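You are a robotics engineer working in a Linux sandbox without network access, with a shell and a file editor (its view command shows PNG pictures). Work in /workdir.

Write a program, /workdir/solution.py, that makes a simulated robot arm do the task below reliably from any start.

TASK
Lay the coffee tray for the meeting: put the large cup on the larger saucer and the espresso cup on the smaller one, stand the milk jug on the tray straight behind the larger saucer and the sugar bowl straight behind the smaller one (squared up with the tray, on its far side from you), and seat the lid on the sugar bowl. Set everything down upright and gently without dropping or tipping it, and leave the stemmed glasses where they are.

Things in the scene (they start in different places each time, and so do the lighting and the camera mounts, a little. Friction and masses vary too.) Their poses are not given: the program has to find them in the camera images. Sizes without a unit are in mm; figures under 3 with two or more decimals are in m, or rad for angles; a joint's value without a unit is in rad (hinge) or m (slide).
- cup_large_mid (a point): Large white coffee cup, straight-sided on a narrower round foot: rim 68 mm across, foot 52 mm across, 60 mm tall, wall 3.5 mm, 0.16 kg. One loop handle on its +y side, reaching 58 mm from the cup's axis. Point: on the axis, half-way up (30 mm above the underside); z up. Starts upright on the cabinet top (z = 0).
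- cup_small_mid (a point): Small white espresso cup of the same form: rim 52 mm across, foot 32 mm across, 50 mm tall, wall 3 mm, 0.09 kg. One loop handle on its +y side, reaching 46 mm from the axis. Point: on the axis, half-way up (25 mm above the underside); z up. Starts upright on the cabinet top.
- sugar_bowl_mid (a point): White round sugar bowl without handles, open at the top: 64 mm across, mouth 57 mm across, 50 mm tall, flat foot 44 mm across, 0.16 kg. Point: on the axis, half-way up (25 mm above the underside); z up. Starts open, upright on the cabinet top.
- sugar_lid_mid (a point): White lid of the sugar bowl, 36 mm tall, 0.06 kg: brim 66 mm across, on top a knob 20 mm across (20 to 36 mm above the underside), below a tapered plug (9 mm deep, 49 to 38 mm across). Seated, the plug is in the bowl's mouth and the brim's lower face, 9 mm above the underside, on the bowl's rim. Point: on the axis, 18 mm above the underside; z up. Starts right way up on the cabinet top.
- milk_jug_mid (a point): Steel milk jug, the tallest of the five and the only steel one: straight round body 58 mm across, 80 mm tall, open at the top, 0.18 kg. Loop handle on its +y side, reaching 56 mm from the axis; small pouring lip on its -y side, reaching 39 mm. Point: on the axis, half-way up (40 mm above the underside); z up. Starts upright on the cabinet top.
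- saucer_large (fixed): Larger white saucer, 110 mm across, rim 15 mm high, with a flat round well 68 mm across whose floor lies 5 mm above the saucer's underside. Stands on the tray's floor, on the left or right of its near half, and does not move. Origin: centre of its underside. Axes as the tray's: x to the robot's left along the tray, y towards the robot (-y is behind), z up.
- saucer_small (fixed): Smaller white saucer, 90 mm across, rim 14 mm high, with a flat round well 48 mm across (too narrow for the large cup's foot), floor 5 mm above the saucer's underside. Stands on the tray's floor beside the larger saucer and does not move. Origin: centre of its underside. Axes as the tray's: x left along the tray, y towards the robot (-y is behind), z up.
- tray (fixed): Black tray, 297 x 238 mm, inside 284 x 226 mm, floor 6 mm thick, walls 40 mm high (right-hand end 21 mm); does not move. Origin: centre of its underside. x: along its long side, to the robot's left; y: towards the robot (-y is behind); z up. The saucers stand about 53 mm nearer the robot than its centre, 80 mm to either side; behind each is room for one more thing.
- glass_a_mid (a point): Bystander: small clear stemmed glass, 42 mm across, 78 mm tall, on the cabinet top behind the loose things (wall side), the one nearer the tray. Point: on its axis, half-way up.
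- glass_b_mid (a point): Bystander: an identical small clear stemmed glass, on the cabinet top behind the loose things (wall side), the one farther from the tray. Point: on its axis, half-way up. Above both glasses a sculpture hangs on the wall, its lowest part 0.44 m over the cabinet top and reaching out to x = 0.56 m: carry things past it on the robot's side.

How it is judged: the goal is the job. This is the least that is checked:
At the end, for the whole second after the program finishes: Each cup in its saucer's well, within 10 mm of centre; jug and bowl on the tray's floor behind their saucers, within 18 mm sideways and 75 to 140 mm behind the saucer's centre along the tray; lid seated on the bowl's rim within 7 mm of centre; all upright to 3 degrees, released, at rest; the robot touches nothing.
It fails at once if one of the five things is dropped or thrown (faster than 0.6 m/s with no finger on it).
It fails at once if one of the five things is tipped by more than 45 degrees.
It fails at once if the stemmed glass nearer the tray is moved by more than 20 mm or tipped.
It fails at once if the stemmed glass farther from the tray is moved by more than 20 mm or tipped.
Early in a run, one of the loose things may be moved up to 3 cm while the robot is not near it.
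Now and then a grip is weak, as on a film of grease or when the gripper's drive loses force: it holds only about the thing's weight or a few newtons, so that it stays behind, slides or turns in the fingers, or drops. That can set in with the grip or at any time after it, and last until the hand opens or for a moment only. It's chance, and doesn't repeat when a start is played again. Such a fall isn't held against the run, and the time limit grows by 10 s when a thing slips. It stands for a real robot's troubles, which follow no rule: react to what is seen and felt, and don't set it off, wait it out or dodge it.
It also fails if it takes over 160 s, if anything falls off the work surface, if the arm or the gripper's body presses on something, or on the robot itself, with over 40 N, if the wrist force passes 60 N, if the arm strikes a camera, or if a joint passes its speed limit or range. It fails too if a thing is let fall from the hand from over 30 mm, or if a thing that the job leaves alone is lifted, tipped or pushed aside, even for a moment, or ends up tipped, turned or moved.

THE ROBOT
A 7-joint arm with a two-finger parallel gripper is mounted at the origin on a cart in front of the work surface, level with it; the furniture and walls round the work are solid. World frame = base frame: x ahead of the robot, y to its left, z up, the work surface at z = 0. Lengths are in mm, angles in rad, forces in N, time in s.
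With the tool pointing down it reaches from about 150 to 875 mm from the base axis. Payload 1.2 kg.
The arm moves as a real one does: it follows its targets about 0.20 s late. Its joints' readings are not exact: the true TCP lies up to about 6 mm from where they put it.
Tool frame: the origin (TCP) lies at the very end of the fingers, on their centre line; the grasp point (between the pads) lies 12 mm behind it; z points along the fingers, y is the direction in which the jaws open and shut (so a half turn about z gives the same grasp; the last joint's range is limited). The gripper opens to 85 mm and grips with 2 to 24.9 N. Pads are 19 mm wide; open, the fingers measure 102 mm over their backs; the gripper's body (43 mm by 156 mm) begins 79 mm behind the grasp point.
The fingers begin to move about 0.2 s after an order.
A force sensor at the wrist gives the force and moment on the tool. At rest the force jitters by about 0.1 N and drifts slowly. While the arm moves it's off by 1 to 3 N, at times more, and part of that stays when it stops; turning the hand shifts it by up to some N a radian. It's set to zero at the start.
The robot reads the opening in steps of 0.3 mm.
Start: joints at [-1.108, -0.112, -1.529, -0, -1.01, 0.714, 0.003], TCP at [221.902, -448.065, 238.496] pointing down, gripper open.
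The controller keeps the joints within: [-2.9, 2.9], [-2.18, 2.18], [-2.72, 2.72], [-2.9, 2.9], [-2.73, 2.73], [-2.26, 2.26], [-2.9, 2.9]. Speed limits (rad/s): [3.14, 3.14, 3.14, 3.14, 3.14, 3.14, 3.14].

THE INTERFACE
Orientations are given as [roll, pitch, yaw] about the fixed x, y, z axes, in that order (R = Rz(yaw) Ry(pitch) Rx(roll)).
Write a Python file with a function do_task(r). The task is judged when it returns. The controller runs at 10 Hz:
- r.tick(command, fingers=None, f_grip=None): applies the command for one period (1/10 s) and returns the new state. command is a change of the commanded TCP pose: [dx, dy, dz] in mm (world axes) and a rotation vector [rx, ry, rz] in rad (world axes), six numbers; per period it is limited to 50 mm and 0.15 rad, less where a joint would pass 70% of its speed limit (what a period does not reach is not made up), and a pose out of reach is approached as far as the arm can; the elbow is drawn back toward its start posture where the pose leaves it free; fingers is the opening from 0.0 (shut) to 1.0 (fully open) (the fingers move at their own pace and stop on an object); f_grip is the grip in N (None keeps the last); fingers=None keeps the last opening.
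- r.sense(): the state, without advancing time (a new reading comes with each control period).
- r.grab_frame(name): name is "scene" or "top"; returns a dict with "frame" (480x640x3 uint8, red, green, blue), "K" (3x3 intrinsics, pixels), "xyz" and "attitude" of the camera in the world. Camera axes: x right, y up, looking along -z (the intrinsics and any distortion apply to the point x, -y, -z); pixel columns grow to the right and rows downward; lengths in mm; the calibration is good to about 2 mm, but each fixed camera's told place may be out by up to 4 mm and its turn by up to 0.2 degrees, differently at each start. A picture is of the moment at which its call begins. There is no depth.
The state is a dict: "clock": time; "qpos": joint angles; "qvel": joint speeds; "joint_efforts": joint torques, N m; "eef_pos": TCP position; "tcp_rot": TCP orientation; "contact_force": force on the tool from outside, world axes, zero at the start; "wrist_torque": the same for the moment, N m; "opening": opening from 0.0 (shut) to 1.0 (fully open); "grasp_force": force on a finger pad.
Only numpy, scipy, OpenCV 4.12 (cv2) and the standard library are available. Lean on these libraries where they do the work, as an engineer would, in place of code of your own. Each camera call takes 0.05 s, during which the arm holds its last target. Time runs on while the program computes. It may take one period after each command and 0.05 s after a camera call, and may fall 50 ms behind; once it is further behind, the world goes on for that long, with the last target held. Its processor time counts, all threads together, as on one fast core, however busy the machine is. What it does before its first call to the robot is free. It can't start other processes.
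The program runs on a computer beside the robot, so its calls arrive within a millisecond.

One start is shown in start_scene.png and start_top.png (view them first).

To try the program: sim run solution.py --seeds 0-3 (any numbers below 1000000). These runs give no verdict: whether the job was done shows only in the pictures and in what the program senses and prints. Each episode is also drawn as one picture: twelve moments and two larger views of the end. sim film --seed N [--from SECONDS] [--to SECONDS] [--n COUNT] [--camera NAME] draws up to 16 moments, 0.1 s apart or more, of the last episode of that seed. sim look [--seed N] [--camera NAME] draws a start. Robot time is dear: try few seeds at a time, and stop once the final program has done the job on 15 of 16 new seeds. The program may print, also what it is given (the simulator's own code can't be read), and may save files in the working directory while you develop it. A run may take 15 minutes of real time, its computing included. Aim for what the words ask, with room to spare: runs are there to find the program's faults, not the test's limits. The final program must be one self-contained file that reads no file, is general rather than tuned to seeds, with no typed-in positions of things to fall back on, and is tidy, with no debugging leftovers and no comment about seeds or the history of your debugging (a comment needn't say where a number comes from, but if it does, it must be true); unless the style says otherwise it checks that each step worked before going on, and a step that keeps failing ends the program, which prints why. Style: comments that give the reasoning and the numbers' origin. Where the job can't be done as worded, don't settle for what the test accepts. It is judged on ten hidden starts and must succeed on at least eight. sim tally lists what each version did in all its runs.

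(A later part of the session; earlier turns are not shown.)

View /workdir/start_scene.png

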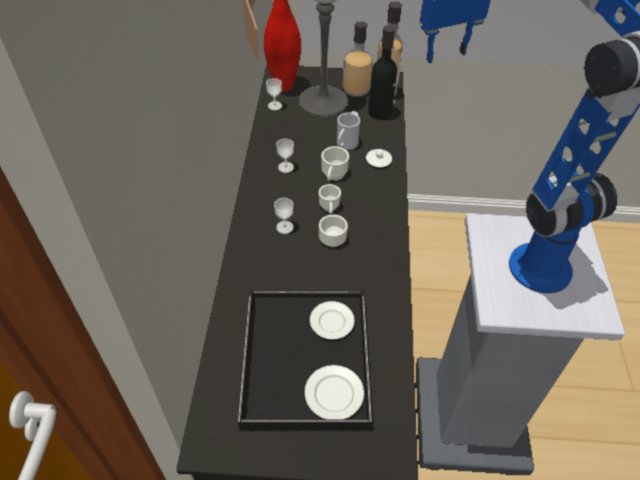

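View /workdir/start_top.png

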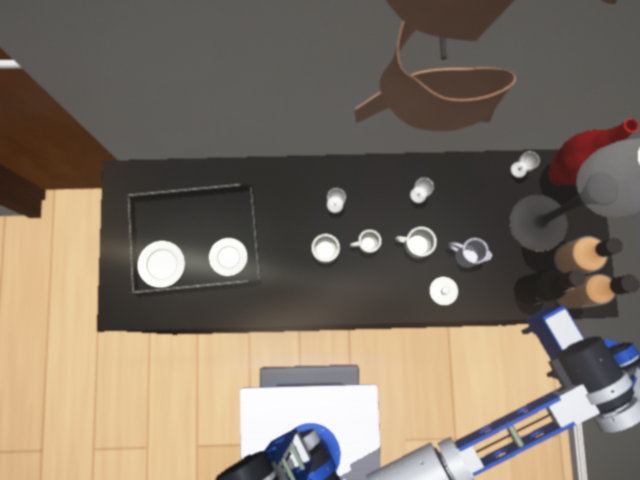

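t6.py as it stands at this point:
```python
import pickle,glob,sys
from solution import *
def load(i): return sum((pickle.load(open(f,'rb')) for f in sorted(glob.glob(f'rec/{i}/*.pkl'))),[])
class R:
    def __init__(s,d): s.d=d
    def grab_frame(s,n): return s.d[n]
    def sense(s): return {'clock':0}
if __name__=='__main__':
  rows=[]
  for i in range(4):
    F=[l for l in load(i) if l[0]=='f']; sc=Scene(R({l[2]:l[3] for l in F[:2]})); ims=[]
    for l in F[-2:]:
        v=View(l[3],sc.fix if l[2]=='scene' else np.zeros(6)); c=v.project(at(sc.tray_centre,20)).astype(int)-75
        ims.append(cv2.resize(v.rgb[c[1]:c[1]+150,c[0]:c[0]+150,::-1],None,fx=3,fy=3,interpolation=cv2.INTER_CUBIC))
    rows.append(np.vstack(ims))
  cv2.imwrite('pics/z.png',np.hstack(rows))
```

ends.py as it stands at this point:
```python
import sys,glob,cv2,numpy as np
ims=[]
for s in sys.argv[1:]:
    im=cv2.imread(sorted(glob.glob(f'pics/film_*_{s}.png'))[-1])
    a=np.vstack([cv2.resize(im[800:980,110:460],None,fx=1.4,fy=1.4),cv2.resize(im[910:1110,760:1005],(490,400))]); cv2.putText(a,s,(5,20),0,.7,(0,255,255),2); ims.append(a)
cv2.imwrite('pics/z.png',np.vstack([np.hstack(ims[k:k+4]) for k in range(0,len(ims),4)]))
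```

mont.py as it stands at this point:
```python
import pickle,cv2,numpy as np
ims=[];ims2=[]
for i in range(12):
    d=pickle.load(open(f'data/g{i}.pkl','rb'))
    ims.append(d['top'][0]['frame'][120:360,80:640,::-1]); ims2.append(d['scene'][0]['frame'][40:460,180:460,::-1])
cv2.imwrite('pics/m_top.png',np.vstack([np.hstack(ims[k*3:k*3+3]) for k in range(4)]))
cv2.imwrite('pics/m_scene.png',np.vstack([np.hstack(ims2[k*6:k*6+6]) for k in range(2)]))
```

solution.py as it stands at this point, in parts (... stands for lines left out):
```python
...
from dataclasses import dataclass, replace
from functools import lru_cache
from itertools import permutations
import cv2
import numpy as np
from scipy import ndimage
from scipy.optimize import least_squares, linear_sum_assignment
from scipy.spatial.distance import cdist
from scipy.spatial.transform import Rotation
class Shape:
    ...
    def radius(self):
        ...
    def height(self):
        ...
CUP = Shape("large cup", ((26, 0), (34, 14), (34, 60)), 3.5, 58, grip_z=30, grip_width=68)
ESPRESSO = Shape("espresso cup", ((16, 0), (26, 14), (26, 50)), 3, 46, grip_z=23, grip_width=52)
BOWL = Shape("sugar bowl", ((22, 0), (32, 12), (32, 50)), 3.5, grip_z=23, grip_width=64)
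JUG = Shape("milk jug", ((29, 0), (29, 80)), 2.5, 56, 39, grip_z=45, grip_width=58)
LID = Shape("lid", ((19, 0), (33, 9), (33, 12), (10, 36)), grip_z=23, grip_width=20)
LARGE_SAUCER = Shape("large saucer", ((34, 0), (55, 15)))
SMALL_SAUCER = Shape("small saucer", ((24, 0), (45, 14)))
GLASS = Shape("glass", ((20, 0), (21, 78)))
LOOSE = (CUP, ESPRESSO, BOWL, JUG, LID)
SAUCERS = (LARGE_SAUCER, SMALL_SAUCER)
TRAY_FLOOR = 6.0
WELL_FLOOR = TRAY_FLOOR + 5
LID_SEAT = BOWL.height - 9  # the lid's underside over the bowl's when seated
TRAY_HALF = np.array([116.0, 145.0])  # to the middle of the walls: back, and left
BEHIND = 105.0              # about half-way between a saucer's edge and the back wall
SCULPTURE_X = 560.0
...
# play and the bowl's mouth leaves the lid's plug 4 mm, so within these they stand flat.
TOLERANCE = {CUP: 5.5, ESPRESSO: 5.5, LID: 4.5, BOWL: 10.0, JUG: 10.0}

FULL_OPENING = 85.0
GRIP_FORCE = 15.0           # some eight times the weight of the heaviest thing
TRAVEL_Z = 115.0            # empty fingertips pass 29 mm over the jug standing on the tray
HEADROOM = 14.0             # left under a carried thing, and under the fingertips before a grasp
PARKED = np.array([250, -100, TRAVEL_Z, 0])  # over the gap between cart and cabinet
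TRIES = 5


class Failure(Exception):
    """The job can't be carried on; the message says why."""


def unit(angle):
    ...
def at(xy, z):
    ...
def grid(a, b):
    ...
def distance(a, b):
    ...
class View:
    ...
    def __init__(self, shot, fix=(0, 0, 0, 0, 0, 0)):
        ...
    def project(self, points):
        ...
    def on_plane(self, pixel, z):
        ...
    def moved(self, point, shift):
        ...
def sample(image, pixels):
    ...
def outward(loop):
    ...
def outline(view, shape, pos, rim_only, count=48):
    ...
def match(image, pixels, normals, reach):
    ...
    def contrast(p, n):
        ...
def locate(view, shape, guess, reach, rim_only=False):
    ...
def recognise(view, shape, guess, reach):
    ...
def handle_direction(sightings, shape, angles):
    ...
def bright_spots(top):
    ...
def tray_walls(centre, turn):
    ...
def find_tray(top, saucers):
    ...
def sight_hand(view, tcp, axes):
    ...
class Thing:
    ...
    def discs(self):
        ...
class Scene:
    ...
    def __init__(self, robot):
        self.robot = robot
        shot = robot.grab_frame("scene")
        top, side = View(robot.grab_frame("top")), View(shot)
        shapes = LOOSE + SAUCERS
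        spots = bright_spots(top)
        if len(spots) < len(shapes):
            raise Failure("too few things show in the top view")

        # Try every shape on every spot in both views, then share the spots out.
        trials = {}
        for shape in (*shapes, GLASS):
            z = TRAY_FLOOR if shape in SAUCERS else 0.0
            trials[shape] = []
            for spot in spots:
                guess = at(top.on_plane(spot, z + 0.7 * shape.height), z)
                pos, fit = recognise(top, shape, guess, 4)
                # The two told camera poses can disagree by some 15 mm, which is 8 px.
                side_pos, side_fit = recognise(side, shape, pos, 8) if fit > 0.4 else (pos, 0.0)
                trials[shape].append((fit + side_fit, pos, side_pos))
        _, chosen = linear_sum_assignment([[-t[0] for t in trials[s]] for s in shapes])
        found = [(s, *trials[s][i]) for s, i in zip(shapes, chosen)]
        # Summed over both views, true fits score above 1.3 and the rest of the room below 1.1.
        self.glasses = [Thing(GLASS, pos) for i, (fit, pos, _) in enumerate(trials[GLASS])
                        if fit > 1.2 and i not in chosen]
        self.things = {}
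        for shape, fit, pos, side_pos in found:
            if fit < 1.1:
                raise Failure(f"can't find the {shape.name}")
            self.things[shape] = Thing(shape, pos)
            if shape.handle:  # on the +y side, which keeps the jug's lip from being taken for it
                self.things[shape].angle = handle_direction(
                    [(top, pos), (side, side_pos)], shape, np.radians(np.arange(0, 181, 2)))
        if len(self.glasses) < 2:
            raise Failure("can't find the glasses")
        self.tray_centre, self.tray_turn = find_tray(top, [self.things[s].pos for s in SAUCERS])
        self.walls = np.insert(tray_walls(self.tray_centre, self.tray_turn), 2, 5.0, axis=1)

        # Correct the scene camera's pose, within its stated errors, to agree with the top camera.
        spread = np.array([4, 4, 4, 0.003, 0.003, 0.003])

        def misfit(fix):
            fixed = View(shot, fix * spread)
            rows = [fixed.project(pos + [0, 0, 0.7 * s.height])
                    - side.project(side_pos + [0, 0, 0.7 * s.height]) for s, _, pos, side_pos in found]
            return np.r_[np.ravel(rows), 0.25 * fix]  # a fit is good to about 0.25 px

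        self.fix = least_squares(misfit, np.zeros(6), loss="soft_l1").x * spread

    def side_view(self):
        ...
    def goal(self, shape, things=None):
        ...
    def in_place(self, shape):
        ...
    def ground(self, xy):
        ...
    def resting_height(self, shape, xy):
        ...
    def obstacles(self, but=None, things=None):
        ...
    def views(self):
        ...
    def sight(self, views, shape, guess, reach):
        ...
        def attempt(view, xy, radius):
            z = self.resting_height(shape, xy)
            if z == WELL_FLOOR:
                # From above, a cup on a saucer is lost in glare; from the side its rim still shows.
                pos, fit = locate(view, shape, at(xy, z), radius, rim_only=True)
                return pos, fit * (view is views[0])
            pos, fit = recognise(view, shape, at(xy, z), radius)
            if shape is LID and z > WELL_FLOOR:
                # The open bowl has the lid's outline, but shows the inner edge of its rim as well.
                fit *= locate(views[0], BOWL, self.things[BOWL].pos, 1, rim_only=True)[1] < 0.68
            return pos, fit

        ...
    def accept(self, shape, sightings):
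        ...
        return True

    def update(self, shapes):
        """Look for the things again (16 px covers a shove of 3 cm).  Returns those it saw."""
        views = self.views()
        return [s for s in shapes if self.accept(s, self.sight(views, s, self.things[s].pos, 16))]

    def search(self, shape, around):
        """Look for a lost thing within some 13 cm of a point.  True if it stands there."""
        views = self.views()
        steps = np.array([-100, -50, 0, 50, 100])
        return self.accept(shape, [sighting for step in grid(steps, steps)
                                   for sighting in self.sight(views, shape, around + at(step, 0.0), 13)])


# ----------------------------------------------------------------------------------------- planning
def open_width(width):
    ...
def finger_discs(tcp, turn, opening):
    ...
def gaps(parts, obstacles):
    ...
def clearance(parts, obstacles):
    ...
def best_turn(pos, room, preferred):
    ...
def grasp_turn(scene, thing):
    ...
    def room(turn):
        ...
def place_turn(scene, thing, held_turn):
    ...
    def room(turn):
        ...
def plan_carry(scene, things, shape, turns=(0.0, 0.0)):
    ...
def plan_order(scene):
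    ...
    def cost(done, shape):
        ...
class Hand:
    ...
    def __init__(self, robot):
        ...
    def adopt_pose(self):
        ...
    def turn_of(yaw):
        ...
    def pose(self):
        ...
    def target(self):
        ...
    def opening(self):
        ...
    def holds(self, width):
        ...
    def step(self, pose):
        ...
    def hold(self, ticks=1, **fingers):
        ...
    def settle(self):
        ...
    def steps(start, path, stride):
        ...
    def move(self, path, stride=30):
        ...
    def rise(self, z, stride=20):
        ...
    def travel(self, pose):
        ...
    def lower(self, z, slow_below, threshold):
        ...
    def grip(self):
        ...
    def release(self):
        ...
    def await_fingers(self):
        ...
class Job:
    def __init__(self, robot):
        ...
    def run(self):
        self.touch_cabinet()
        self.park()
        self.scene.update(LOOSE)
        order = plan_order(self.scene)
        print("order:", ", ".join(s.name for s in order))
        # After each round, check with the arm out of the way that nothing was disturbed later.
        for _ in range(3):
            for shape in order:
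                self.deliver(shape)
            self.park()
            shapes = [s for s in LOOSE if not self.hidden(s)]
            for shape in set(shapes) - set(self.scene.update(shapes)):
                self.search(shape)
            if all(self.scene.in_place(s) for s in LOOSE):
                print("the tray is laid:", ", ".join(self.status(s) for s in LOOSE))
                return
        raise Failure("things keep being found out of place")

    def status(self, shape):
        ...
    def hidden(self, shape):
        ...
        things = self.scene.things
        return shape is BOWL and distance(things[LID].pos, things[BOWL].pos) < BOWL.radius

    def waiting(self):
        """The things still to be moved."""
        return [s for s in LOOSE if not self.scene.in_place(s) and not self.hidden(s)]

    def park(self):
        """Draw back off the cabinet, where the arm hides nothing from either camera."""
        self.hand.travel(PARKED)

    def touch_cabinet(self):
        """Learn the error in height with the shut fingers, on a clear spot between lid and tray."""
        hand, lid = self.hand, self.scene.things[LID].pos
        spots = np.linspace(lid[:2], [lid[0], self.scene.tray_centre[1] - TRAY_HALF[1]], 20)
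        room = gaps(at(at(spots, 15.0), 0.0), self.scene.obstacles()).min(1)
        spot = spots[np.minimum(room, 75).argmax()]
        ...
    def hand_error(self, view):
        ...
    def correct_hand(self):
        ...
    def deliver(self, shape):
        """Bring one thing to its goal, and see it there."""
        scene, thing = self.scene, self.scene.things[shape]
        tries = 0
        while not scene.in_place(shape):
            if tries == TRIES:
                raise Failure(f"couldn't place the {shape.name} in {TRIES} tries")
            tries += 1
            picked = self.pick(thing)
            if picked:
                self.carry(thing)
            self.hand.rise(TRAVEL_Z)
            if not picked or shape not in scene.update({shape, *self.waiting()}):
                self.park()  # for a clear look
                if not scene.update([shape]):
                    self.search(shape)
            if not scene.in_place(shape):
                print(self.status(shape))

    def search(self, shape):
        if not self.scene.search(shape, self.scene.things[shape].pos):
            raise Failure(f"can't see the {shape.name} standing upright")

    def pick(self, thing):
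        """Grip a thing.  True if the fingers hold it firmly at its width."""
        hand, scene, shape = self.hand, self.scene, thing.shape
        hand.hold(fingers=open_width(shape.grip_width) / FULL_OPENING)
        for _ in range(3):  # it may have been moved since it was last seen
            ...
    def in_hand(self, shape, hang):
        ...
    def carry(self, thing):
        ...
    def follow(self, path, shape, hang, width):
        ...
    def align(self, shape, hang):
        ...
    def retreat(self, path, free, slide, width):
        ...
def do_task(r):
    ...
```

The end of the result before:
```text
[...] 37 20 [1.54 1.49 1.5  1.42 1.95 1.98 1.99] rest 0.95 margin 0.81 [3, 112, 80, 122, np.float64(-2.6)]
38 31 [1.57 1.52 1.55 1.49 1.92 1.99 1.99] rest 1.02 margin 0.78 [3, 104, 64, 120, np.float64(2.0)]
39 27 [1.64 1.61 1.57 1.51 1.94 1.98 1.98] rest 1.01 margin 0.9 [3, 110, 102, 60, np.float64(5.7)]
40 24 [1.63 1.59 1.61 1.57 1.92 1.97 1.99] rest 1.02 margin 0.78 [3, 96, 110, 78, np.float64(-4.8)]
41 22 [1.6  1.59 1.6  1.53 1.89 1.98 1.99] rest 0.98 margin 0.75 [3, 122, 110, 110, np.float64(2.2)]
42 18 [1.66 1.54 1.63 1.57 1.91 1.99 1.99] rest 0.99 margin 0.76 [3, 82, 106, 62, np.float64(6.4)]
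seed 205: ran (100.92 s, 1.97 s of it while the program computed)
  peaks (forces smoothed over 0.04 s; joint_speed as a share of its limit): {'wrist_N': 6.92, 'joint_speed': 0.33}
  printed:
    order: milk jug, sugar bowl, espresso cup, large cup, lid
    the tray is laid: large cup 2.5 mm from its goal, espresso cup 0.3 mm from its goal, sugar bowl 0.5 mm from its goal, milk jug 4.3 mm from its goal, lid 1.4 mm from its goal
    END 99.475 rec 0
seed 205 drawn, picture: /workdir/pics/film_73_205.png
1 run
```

```bash
cd /workdir; python3 - <<'E'
s=open('solution.py').read()
def rep(a,b):
    global s
    assert s.count(a)==1,(s.count(a),a)
    s=s.replace(a,b)
rep('''        # Summed over both views, true fits score above 1.3 and the rest of the room below 1.1.
''','''        # Summed over both views, a true fit scores 1.4 or more, or about 1.1 for a vessel in shadow.
''')
rep('if fit < 1.1:','if fit < 0.9:')
rep('if fit > 0.4 else (pos, 0.0)','if fit > 0.35 else (pos, 0.0)')
rep('''PARKED = np.array([250, -100, TRAVEL_Z, 0])  # over the gap between cart and cabinet
''','''# Over the gap between cart and cabinet, where the arm hides nothing from either camera.  There are
# two places because its shadow may still fall on a thing.
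PARKING = np.array([[250, -100, TRAVEL_Z, 0], [220, -330, TRAVEL_Z, 0]])
''')
rep('''    def park(self):
        """Draw back off the cabinet, where the arm hides nothing from either camera."""
        self.hand.travel(PARKED)

''','')
s=s.replace('''self.park()
        self.scene.update(LOOSE)''','''self.hand.travel(PARKING[0])
        self.scene.update(LOOSE)''')
rep('''            self.park()
            shapes =''','''            self.hand.travel(PARKING[0])
            shapes =''')
rep('''                self.search(shape)
            if all(''','''                self.find(shape)
            if all(''')
rep('''                self.park()  # for a clear look
                if not scene.update([shape]):
                    self.search(shape)
''','''                self.find(shape)
''')
rep('''    def search(self, shape):
        if not self.scene.search(shape, self.scene.things[shape].pos):
            raise Failure(f"can't see the {shape.name} standing upright")
''','''    def find(self, shape):
        """Get out of the way and look for a thing, first where it should be and then round about."""
        for pose in PARKING:
            self.hand.travel(pose)
            if self.scene.update([shape]) or self.scene.search(shape):
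                return
        raise Failure(f"can't see the {shape.name} standing upright")
''')
rep('''    def search(self, shape, around):
        """Look for a lost thing within some 13 cm of a point.  True if it stands there."""
        views = self.views()
''','''    def search(self, shape):
        """Look for a lost thing within some 13 cm of where it should be.  True if it is found."""
        views, around = self.views(), self.things[shape].pos
''')
rep('''        return self.accept(shape, [sighting for step in grid(steps, steps)
                                   for sighting in self.sight(views, shape, around + at(step, 0.0), 13)])''','''        guesses = around + at(grid(steps, steps), 0.0)
        return self.accept(shape, [s for guess in guesses for s in self.sight(views, shape, guess, 13)])''')
open('solution.py','w').write(s)
E
grep -n "park()\|DBG\|seed" solution.py; awk 'length>104{print FNR": "length}' solution.py
cat > t12.py <<'E'
from t6 import *
import os,time
# search must find each thing from 10 cm away, and find nothing where there is none
worst=0;false=0;miss=0
for i in list(range(0,43,3)):
    d=pickle.load(open(f'data/g{i}.pkl','rb')); sc=Scene(R({k:d[k][0] for k in('top','scene')}))
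    for s in LOOSE:
        t=sc.things[s].pos.copy(); a=sc.things[s].angle; sc.things[s].pos=t+[40,90,0]; t0=time.time()
        if sc.search(s): worst=max(worst,distance(t,sc.things[s].pos))
        else: miss+=1
        dt=time.time()-t0
        sc.things[s].pos=at(sc.tray_centre,6)
        if sc.search(s) and distance(t,sc.things[s].pos)>3: false+=1; print('false',i,s.name,sc.things[s].pos.round())
        sc.things[s].pos=t; sc.things[s].angle=a
print(worst,miss,false,dt)
E
OMP_NUM_THREADS=1 python3 t12.py
```

```text
false 0 lid [459. 162.  11.]
false 3 lid [441. 149.  11.]
false 6 lid [464. 322.  11.]
false 15 lid [479. 339.  11.]
false 18 lid [471. 184.  11.]
false 21 lid [470. 330.  11.]
false 27 lid [482. 339.  11.]
false 33 lid [474. 342.  11.]
false 36 lid [455. 183.  11.]
false 39 lid [445. 172.  11.]
false 42 lid [433. 303.  11.]
3.0429481873330313 0 11 0.3078126907348633
```

```bash
cd /workdir; python3 - <<'E'
s=open('solution.py').read()
a='''                return pos, fit * (view is views[0])
'''
assert a in s
s=s.replace(a,'''                # The edge of the large saucer's well would pass for the lid's brim.
                is_well = shape is LID and distance(pos, self.things[LARGE_SAUCER].pos) < 10
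                return pos, fit * (view is views[0] and not is_well)
''')
open('solution.py','w').write(s)
E
OMP_NUM_THREADS=1 python3 t12.py; rm -rf rec/*; sim run solution.py --seeds 400-403 | grep -v -E "drawn|order"
```

```text
3.0429481873330313 0 0 0.3154115676879883
seed 400: ran (111.57 s, 1.62 s of it while the program computed)
  peaks (forces smoothed over 0.04 s; joint_speed as a share of its limit): {'wrist_N': 6.48, 'joint_speed': 0.33}
  printed:
    poor grip on the milk jug: 57 mm, 8 N
    milk jug 506.3 mm from its goal
    the tray is laid: large cup 2.3 mm from its goal, espresso cup 1.8 mm from its goal, sugar bowl 0.6 mm from its goal, milk jug 1.4 mm from its goal, lid 0.8 mm from its goal
seed 401: ran (100.3 s, 1.7 s of it while the program computed)
  peaks (forces smoothed over 0.04 s; joint_speed as a share of its limit): {'wrist_N': 6.57, 'joint_speed': 0.34}
  printed:
    the tray is laid: large cup 2.8 mm from its goal, espresso cup 1.5 mm from its goal, sugar bowl 1.4 mm from its goal, milk jug 1.4 mm from its goal, lid 0.4 mm from its goal
seed 402: ran (104.47 s, 1.82 s of it while the program computed)
  peaks (forces smoothed over 0.04 s; joint_speed as a share of its limit): {'wrist_N': 5.04, 'joint_speed': 0.35}
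  printed:
    the tray is laid: large cup 1.8 mm from its goal, espresso cup 2.4 mm from its goal, sugar bowl 1.1 mm from its goal, milk jug 0.9 mm from its goal, lid 1.2 mm from its goal
seed 403: ran (114.67 s, 1.93 s of it while the program computed)
  peaks (forces smoothed over 0.04 s; joint_speed as a share of its limit): {'wrist_N': 6.75, 'joint_speed': 0.39}
  printed:
    the milk jug slipped
    milk jug 521.1 mm from its goal
    the tray is laid: large cup 1.1 mm from its goal, espresso cup 1.0 mm from its goal, sugar bowl 1.5 mm from its goal, milk jug 1.3 mm from its goal, lid 1.6 mm from its goal
4 run
```

```bash
cd /workdir; sim run solution.py --seeds 404-407 | grep -v -E "drawn|order"; python3 ends.py 400 401 402 403 404 405 406 407
```

View /workdir/pics/z.png

```text
seed 404: ran (106.03 s, 1.83 s of it while the program computed)
  peaks (forces smoothed over 0.04 s; joint_speed as a share of its limit): {'wrist_N': 5.04, 'joint_speed': 0.39}
  printed:
    the tray is laid: large cup 2.2 mm from its goal, espresso cup 1.8 mm from its goal, sugar bowl 2.5 mm from its goal, milk jug 4.2 mm from its goal, lid 2.1 mm from its goal
seed 405: ran (110.07 s, 1.77 s of it while the program computed)
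  peaks (forces smoothed over 0.04 s; joint_speed as a share of its limit): {'wrist_N': 6.59, 'joint_speed': 0.64}
  printed:
    poor grip on the lid: 20 mm, 2 N
    lid 515.9 mm from its goal
    the tray is laid: large cup 2.8 mm from its goal, espresso cup 1.2 mm from its goal, sugar bowl 1.1 mm from its goal, milk jug 1.0 mm from its goal, lid 0.3 mm from its goal
seed 406: ran (98.38 s, 1.78 s of it while the program computed)
  peaks (forces smoothed over 0.04 s; joint_speed as a share of its limit): {'wrist_N': 6.73, 'joint_speed': 0.34}
  printed:
    the tray is laid: large cup 2.3 mm from its goal, espresso cup 1.1 mm from its goal, sugar bowl 0.9 mm from its goal, milk jug 1.6 mm from its goal, lid 1.3 mm from its goal
seed 407: ran (111.09 s, 2.04 s of it while the program computed)
  peaks (forces smoothed over 0.04 s; joint_speed as a share of its limit): {'wrist_N': 6.64, 'joint_speed': 0.43}
  printed:
    the sugar bowl slipped
    sugar bowl 529.5 mm from its goal
    the tray is laid: large cup 2.1 mm from its goal, espresso cup 2.0 mm from its goal, sugar bowl 0.9 mm from its goal, milk jug 1.4 mm from its goal, lid 0.3 mm from its goal
4 run
```

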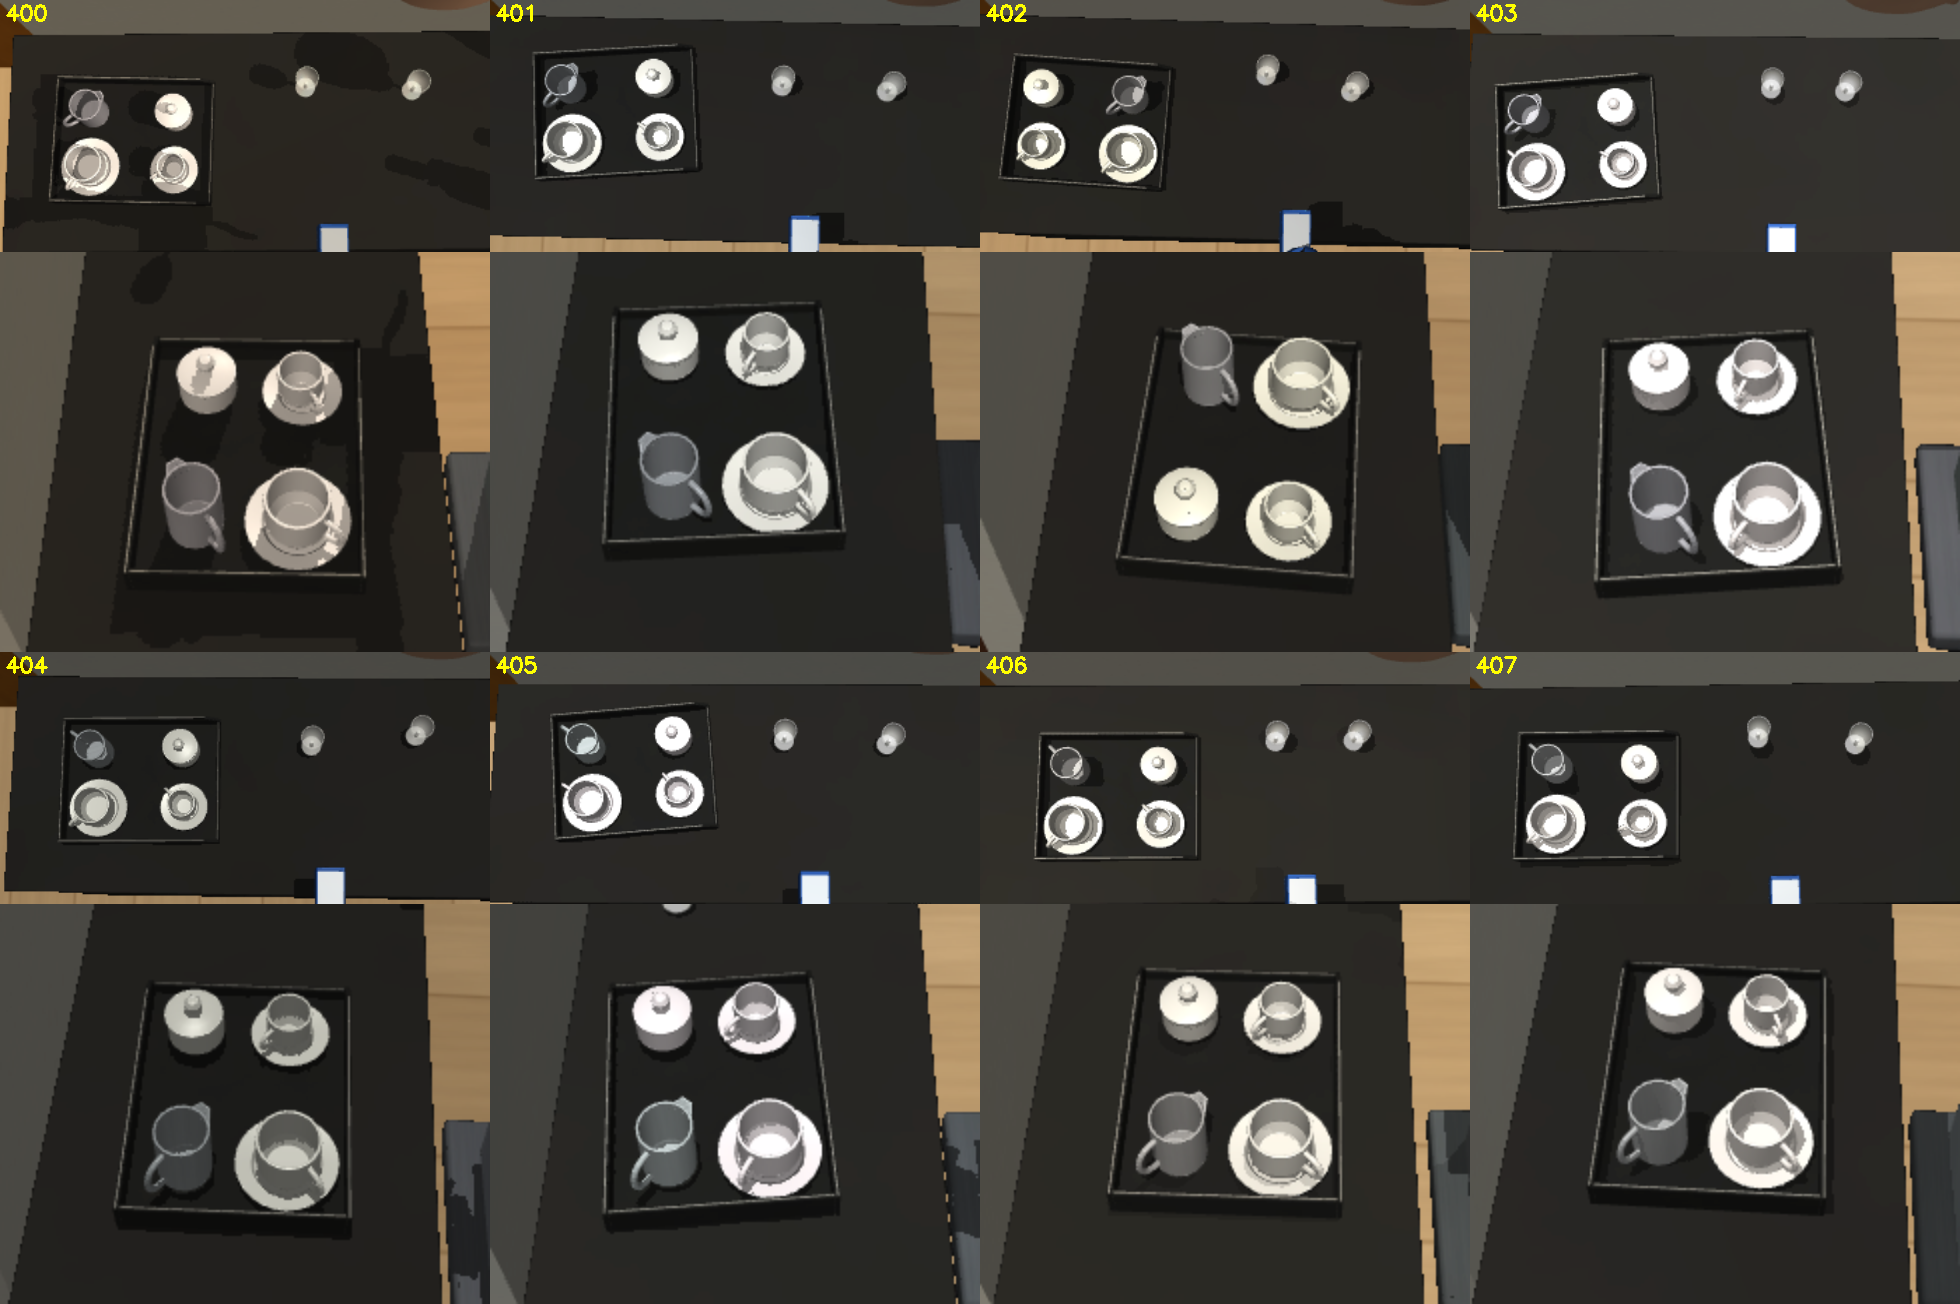

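```bash
cd /workdir; sim run solution.py --seeds 408-411 | grep -v -E "drawn|order"; sim run solution.py --seeds 412-415 | grep -v -E "drawn|order"; python3 ends.py 408 409 410 411 412 413 414 415; sim tally | tail -8
```

View /workdir/pics/z.png

```text
seed 408: ran (102.0 s, 1.55 s of it while the program computed)
  peaks (forces smoothed over 0.04 s; joint_speed as a share of its limit): {'wrist_N': 5.93, 'joint_speed': 0.33}
  printed:
    the tray is laid: large cup 1.9 mm from its goal, espresso cup 1.9 mm from its goal, sugar bowl 0.9 mm from its goal, milk jug 0.8 mm from its goal, lid 1.5 mm from its goal
seed 409: ran (114.01 s, 1.81 s of it while the program computed)
  peaks (forces smoothed over 0.04 s; joint_speed as a share of its limit): {'wrist_N': 6.87, 'joint_speed': 0.45}
  printed:
    poor grip on the large cup: 66 mm, 5 N
    large cup 533.7 mm from its goal
    the tray is laid: large cup 2.7 mm from its goal, espresso cup 2.2 mm from its goal, sugar bowl 2.8 mm from its goal, milk jug 1.4 mm from its goal, lid 0.4 mm from its goal
seed 410: ran (104.03 s, 1.78 s of it while the program computed)
  peaks (forces smoothed over 0.04 s; joint_speed as a share of its limit): {'wrist_N': 5.61, 'joint_speed': 0.6}
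  printed:
    the tray is laid: large cup 2.8 mm from its goal, espresso cup 2.2 mm from its goal, sugar bowl 0.5 mm from its goal, milk jug 0.9 mm from its goal, lid 1.3 mm from its goal
seed 411: ran (104.33 s, 1.68 s of it while the program computed)
  peaks (forces smoothed over 0.04 s; joint_speed as a share of its limit): {'wrist_N': 5.02, 'joint_speed': 0.4}
  printed:
    the tray is laid: large cup 2.4 mm from its goal, espresso cup 2.5 mm from its goal, sugar bowl 0.7 mm from its goal, milk jug 0.7 mm from its goal, lid 0.5 mm from its goal
4 run
seed 412: ran (102.57 s, 1.87 s of it while the program computed)
  peaks (forces smoothed over 0.04 s; joint_speed as a share of its limit): {'wrist_N': 6.81, 'joint_speed': 0.32}
  printed:
    the tray is laid: large cup 1.5 mm from its goal, espresso cup 2.7 mm from its goal, sugar bowl 1.2 mm from its goal, milk jug 0.2 mm from its goal, lid 1.5 mm from its goal
seed 413: ran (105.49 s, 2.14 s of it while the program computed)
  peaks (forces smoothed over 0.04 s; joint_speed as a share of its limit): {'wrist_N': 6.35, 'joint_speed': 0.33}
  printed:
    the tray is laid: large cup 2.2 mm from its goal, espresso cup 2.0 mm from its goal, sugar bowl 1.0 mm from its goal, milk jug 0.5 mm from its goal, lid 0.6 mm from its goal
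seed 414: ran (111.77 s, 1.52 s of it while the program computed)
  peaks (forces smoothed over 0.04 s; joint_speed as a share of its limit): {'wrist_N': 5.92, 'joint_speed': 0.34}
  printed:
    poor grip on the milk jug: 57 mm, 6 N
    milk jug 715.9 mm from its goal
    the tray is laid: large cup 2.6 mm from its goal, espresso cup 1.7 mm from its goal, sugar bowl 1.0 mm from its goal, milk jug 3.7 mm from its goal, lid 1.1 mm from its goal
seed 415: ran (113.55 s, 1.5 s of it while the program computed)
  peaks (forces smoothed over 0.04 s; joint_speed as a share of its limit): {'wrist_N': 6.15, 'joint_speed': 0.5}
  printed:
    poor grip on the lid: 20 mm, 1 N
    lid 702.0 mm from its goal
    the tray is laid: large cup 4.0 mm from its goal, espresso cup 2.0 mm from its goal, sugar bowl 1.2 mm from its goal, milk jug 1.1 mm from its goal, lid 0.7 mm from its goal
4 run
version 6, dev.py: 3 runs, on seeds 7-9; peak wrist force 8 N, highest fall 6 mm, largest shift of a thing to be left alone 0 mm
version 7, solution.py: 8 runs, on seeds 100-107; peak wrist force 7 N, highest fall 0 mm, largest shift of a thing to be left alone 0 mm
version 8, dev.py: 1 runs, on seeds 104; peak wrist force 5 N, highest fall 0 mm, largest shift of a thing to be left alone 0 mm
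version 9, dev.py: 1 runs, on seeds 104; peak wrist force 5 N, highest fall 0 mm, largest shift of a thing to be left alone 0 mm
version 10, solution.py: 8 runs, on seeds 200-207; peak wrist force 7 N, highest fall 0 mm, largest shift of a thing to be left alone 0 mm
version 11, grab.py: 31 runs, on seeds 205,300-329; peak wrist force 0 N, highest fall 0 mm, largest shift of a thing to be left alone 0 mm
version 12, dev.py: 1 runs, on seeds 205; peak wrist force 7 N, highest fall 0 mm, largest shift of a thing to be left alone 0 mm
version 13, solution.py as it stands: 16 runs, on seeds 400-415; peak wrist force 7 N, highest fall 0 mm, largest shift of a thing to be left alone 0 mm
```

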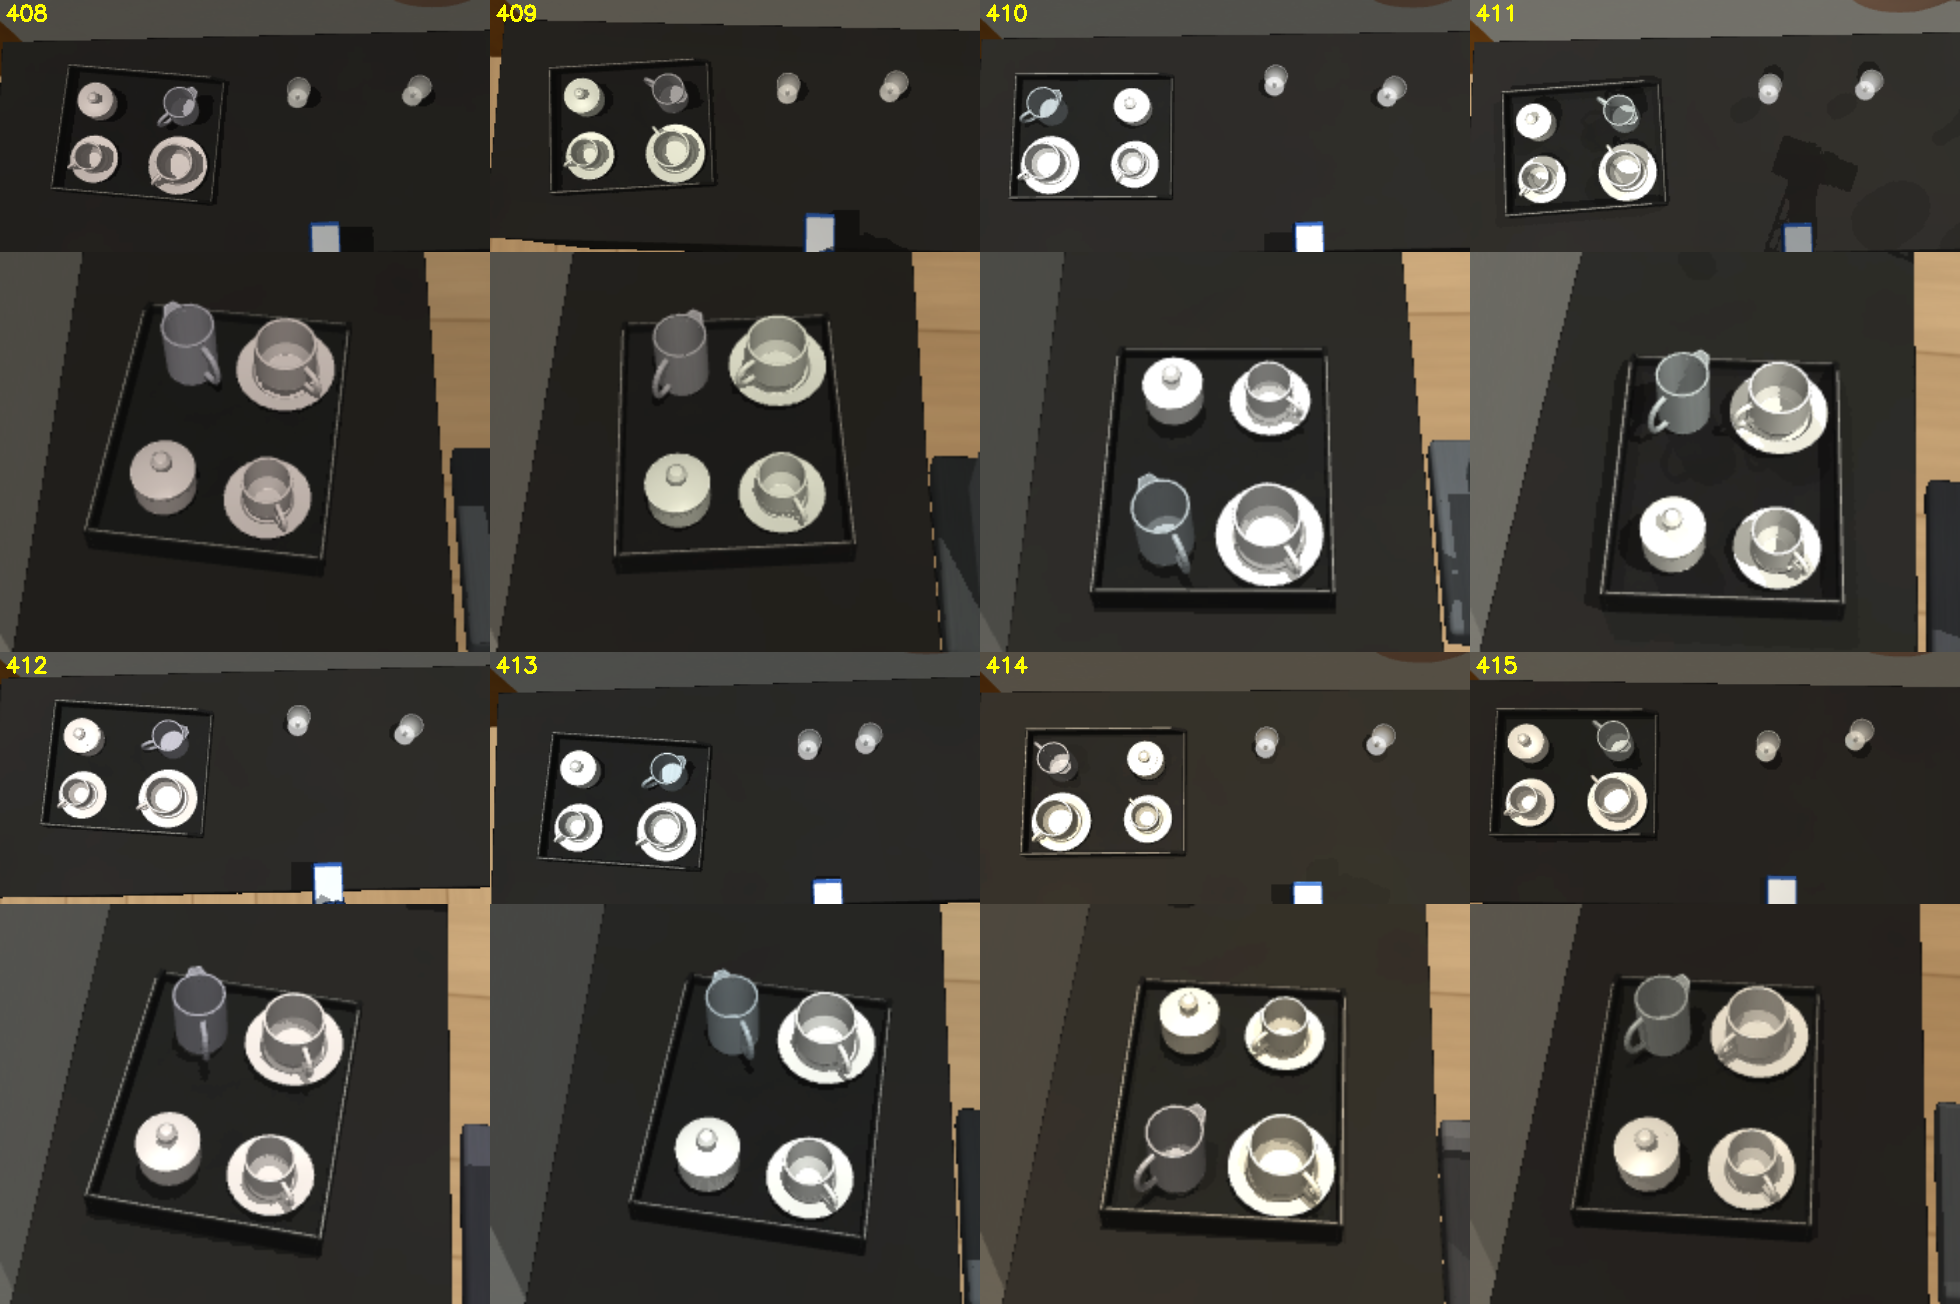

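```bash
cd /workdir; rm -rf data rec ex __pycache__ dev.py ex1.py grab.py mont.py per.py z.py t[0-9]*.py ends.py inj.txt wrap.txt out.txt solution_dbg.txt; ls; grep -n -i -E "dbg|seed|open\(|pickle" solution.py; wc -l solution.py; sim tally | tail -1
```

```text
pics
solution.py
start_scene.png
start_top.png
918 solution.py
version 13, solution.py as it stands: 16 runs, on seeds 400-415; peak wrist force 7 N, highest fall 0 mm, largest shift of a thing to be left alone 0 mm
```

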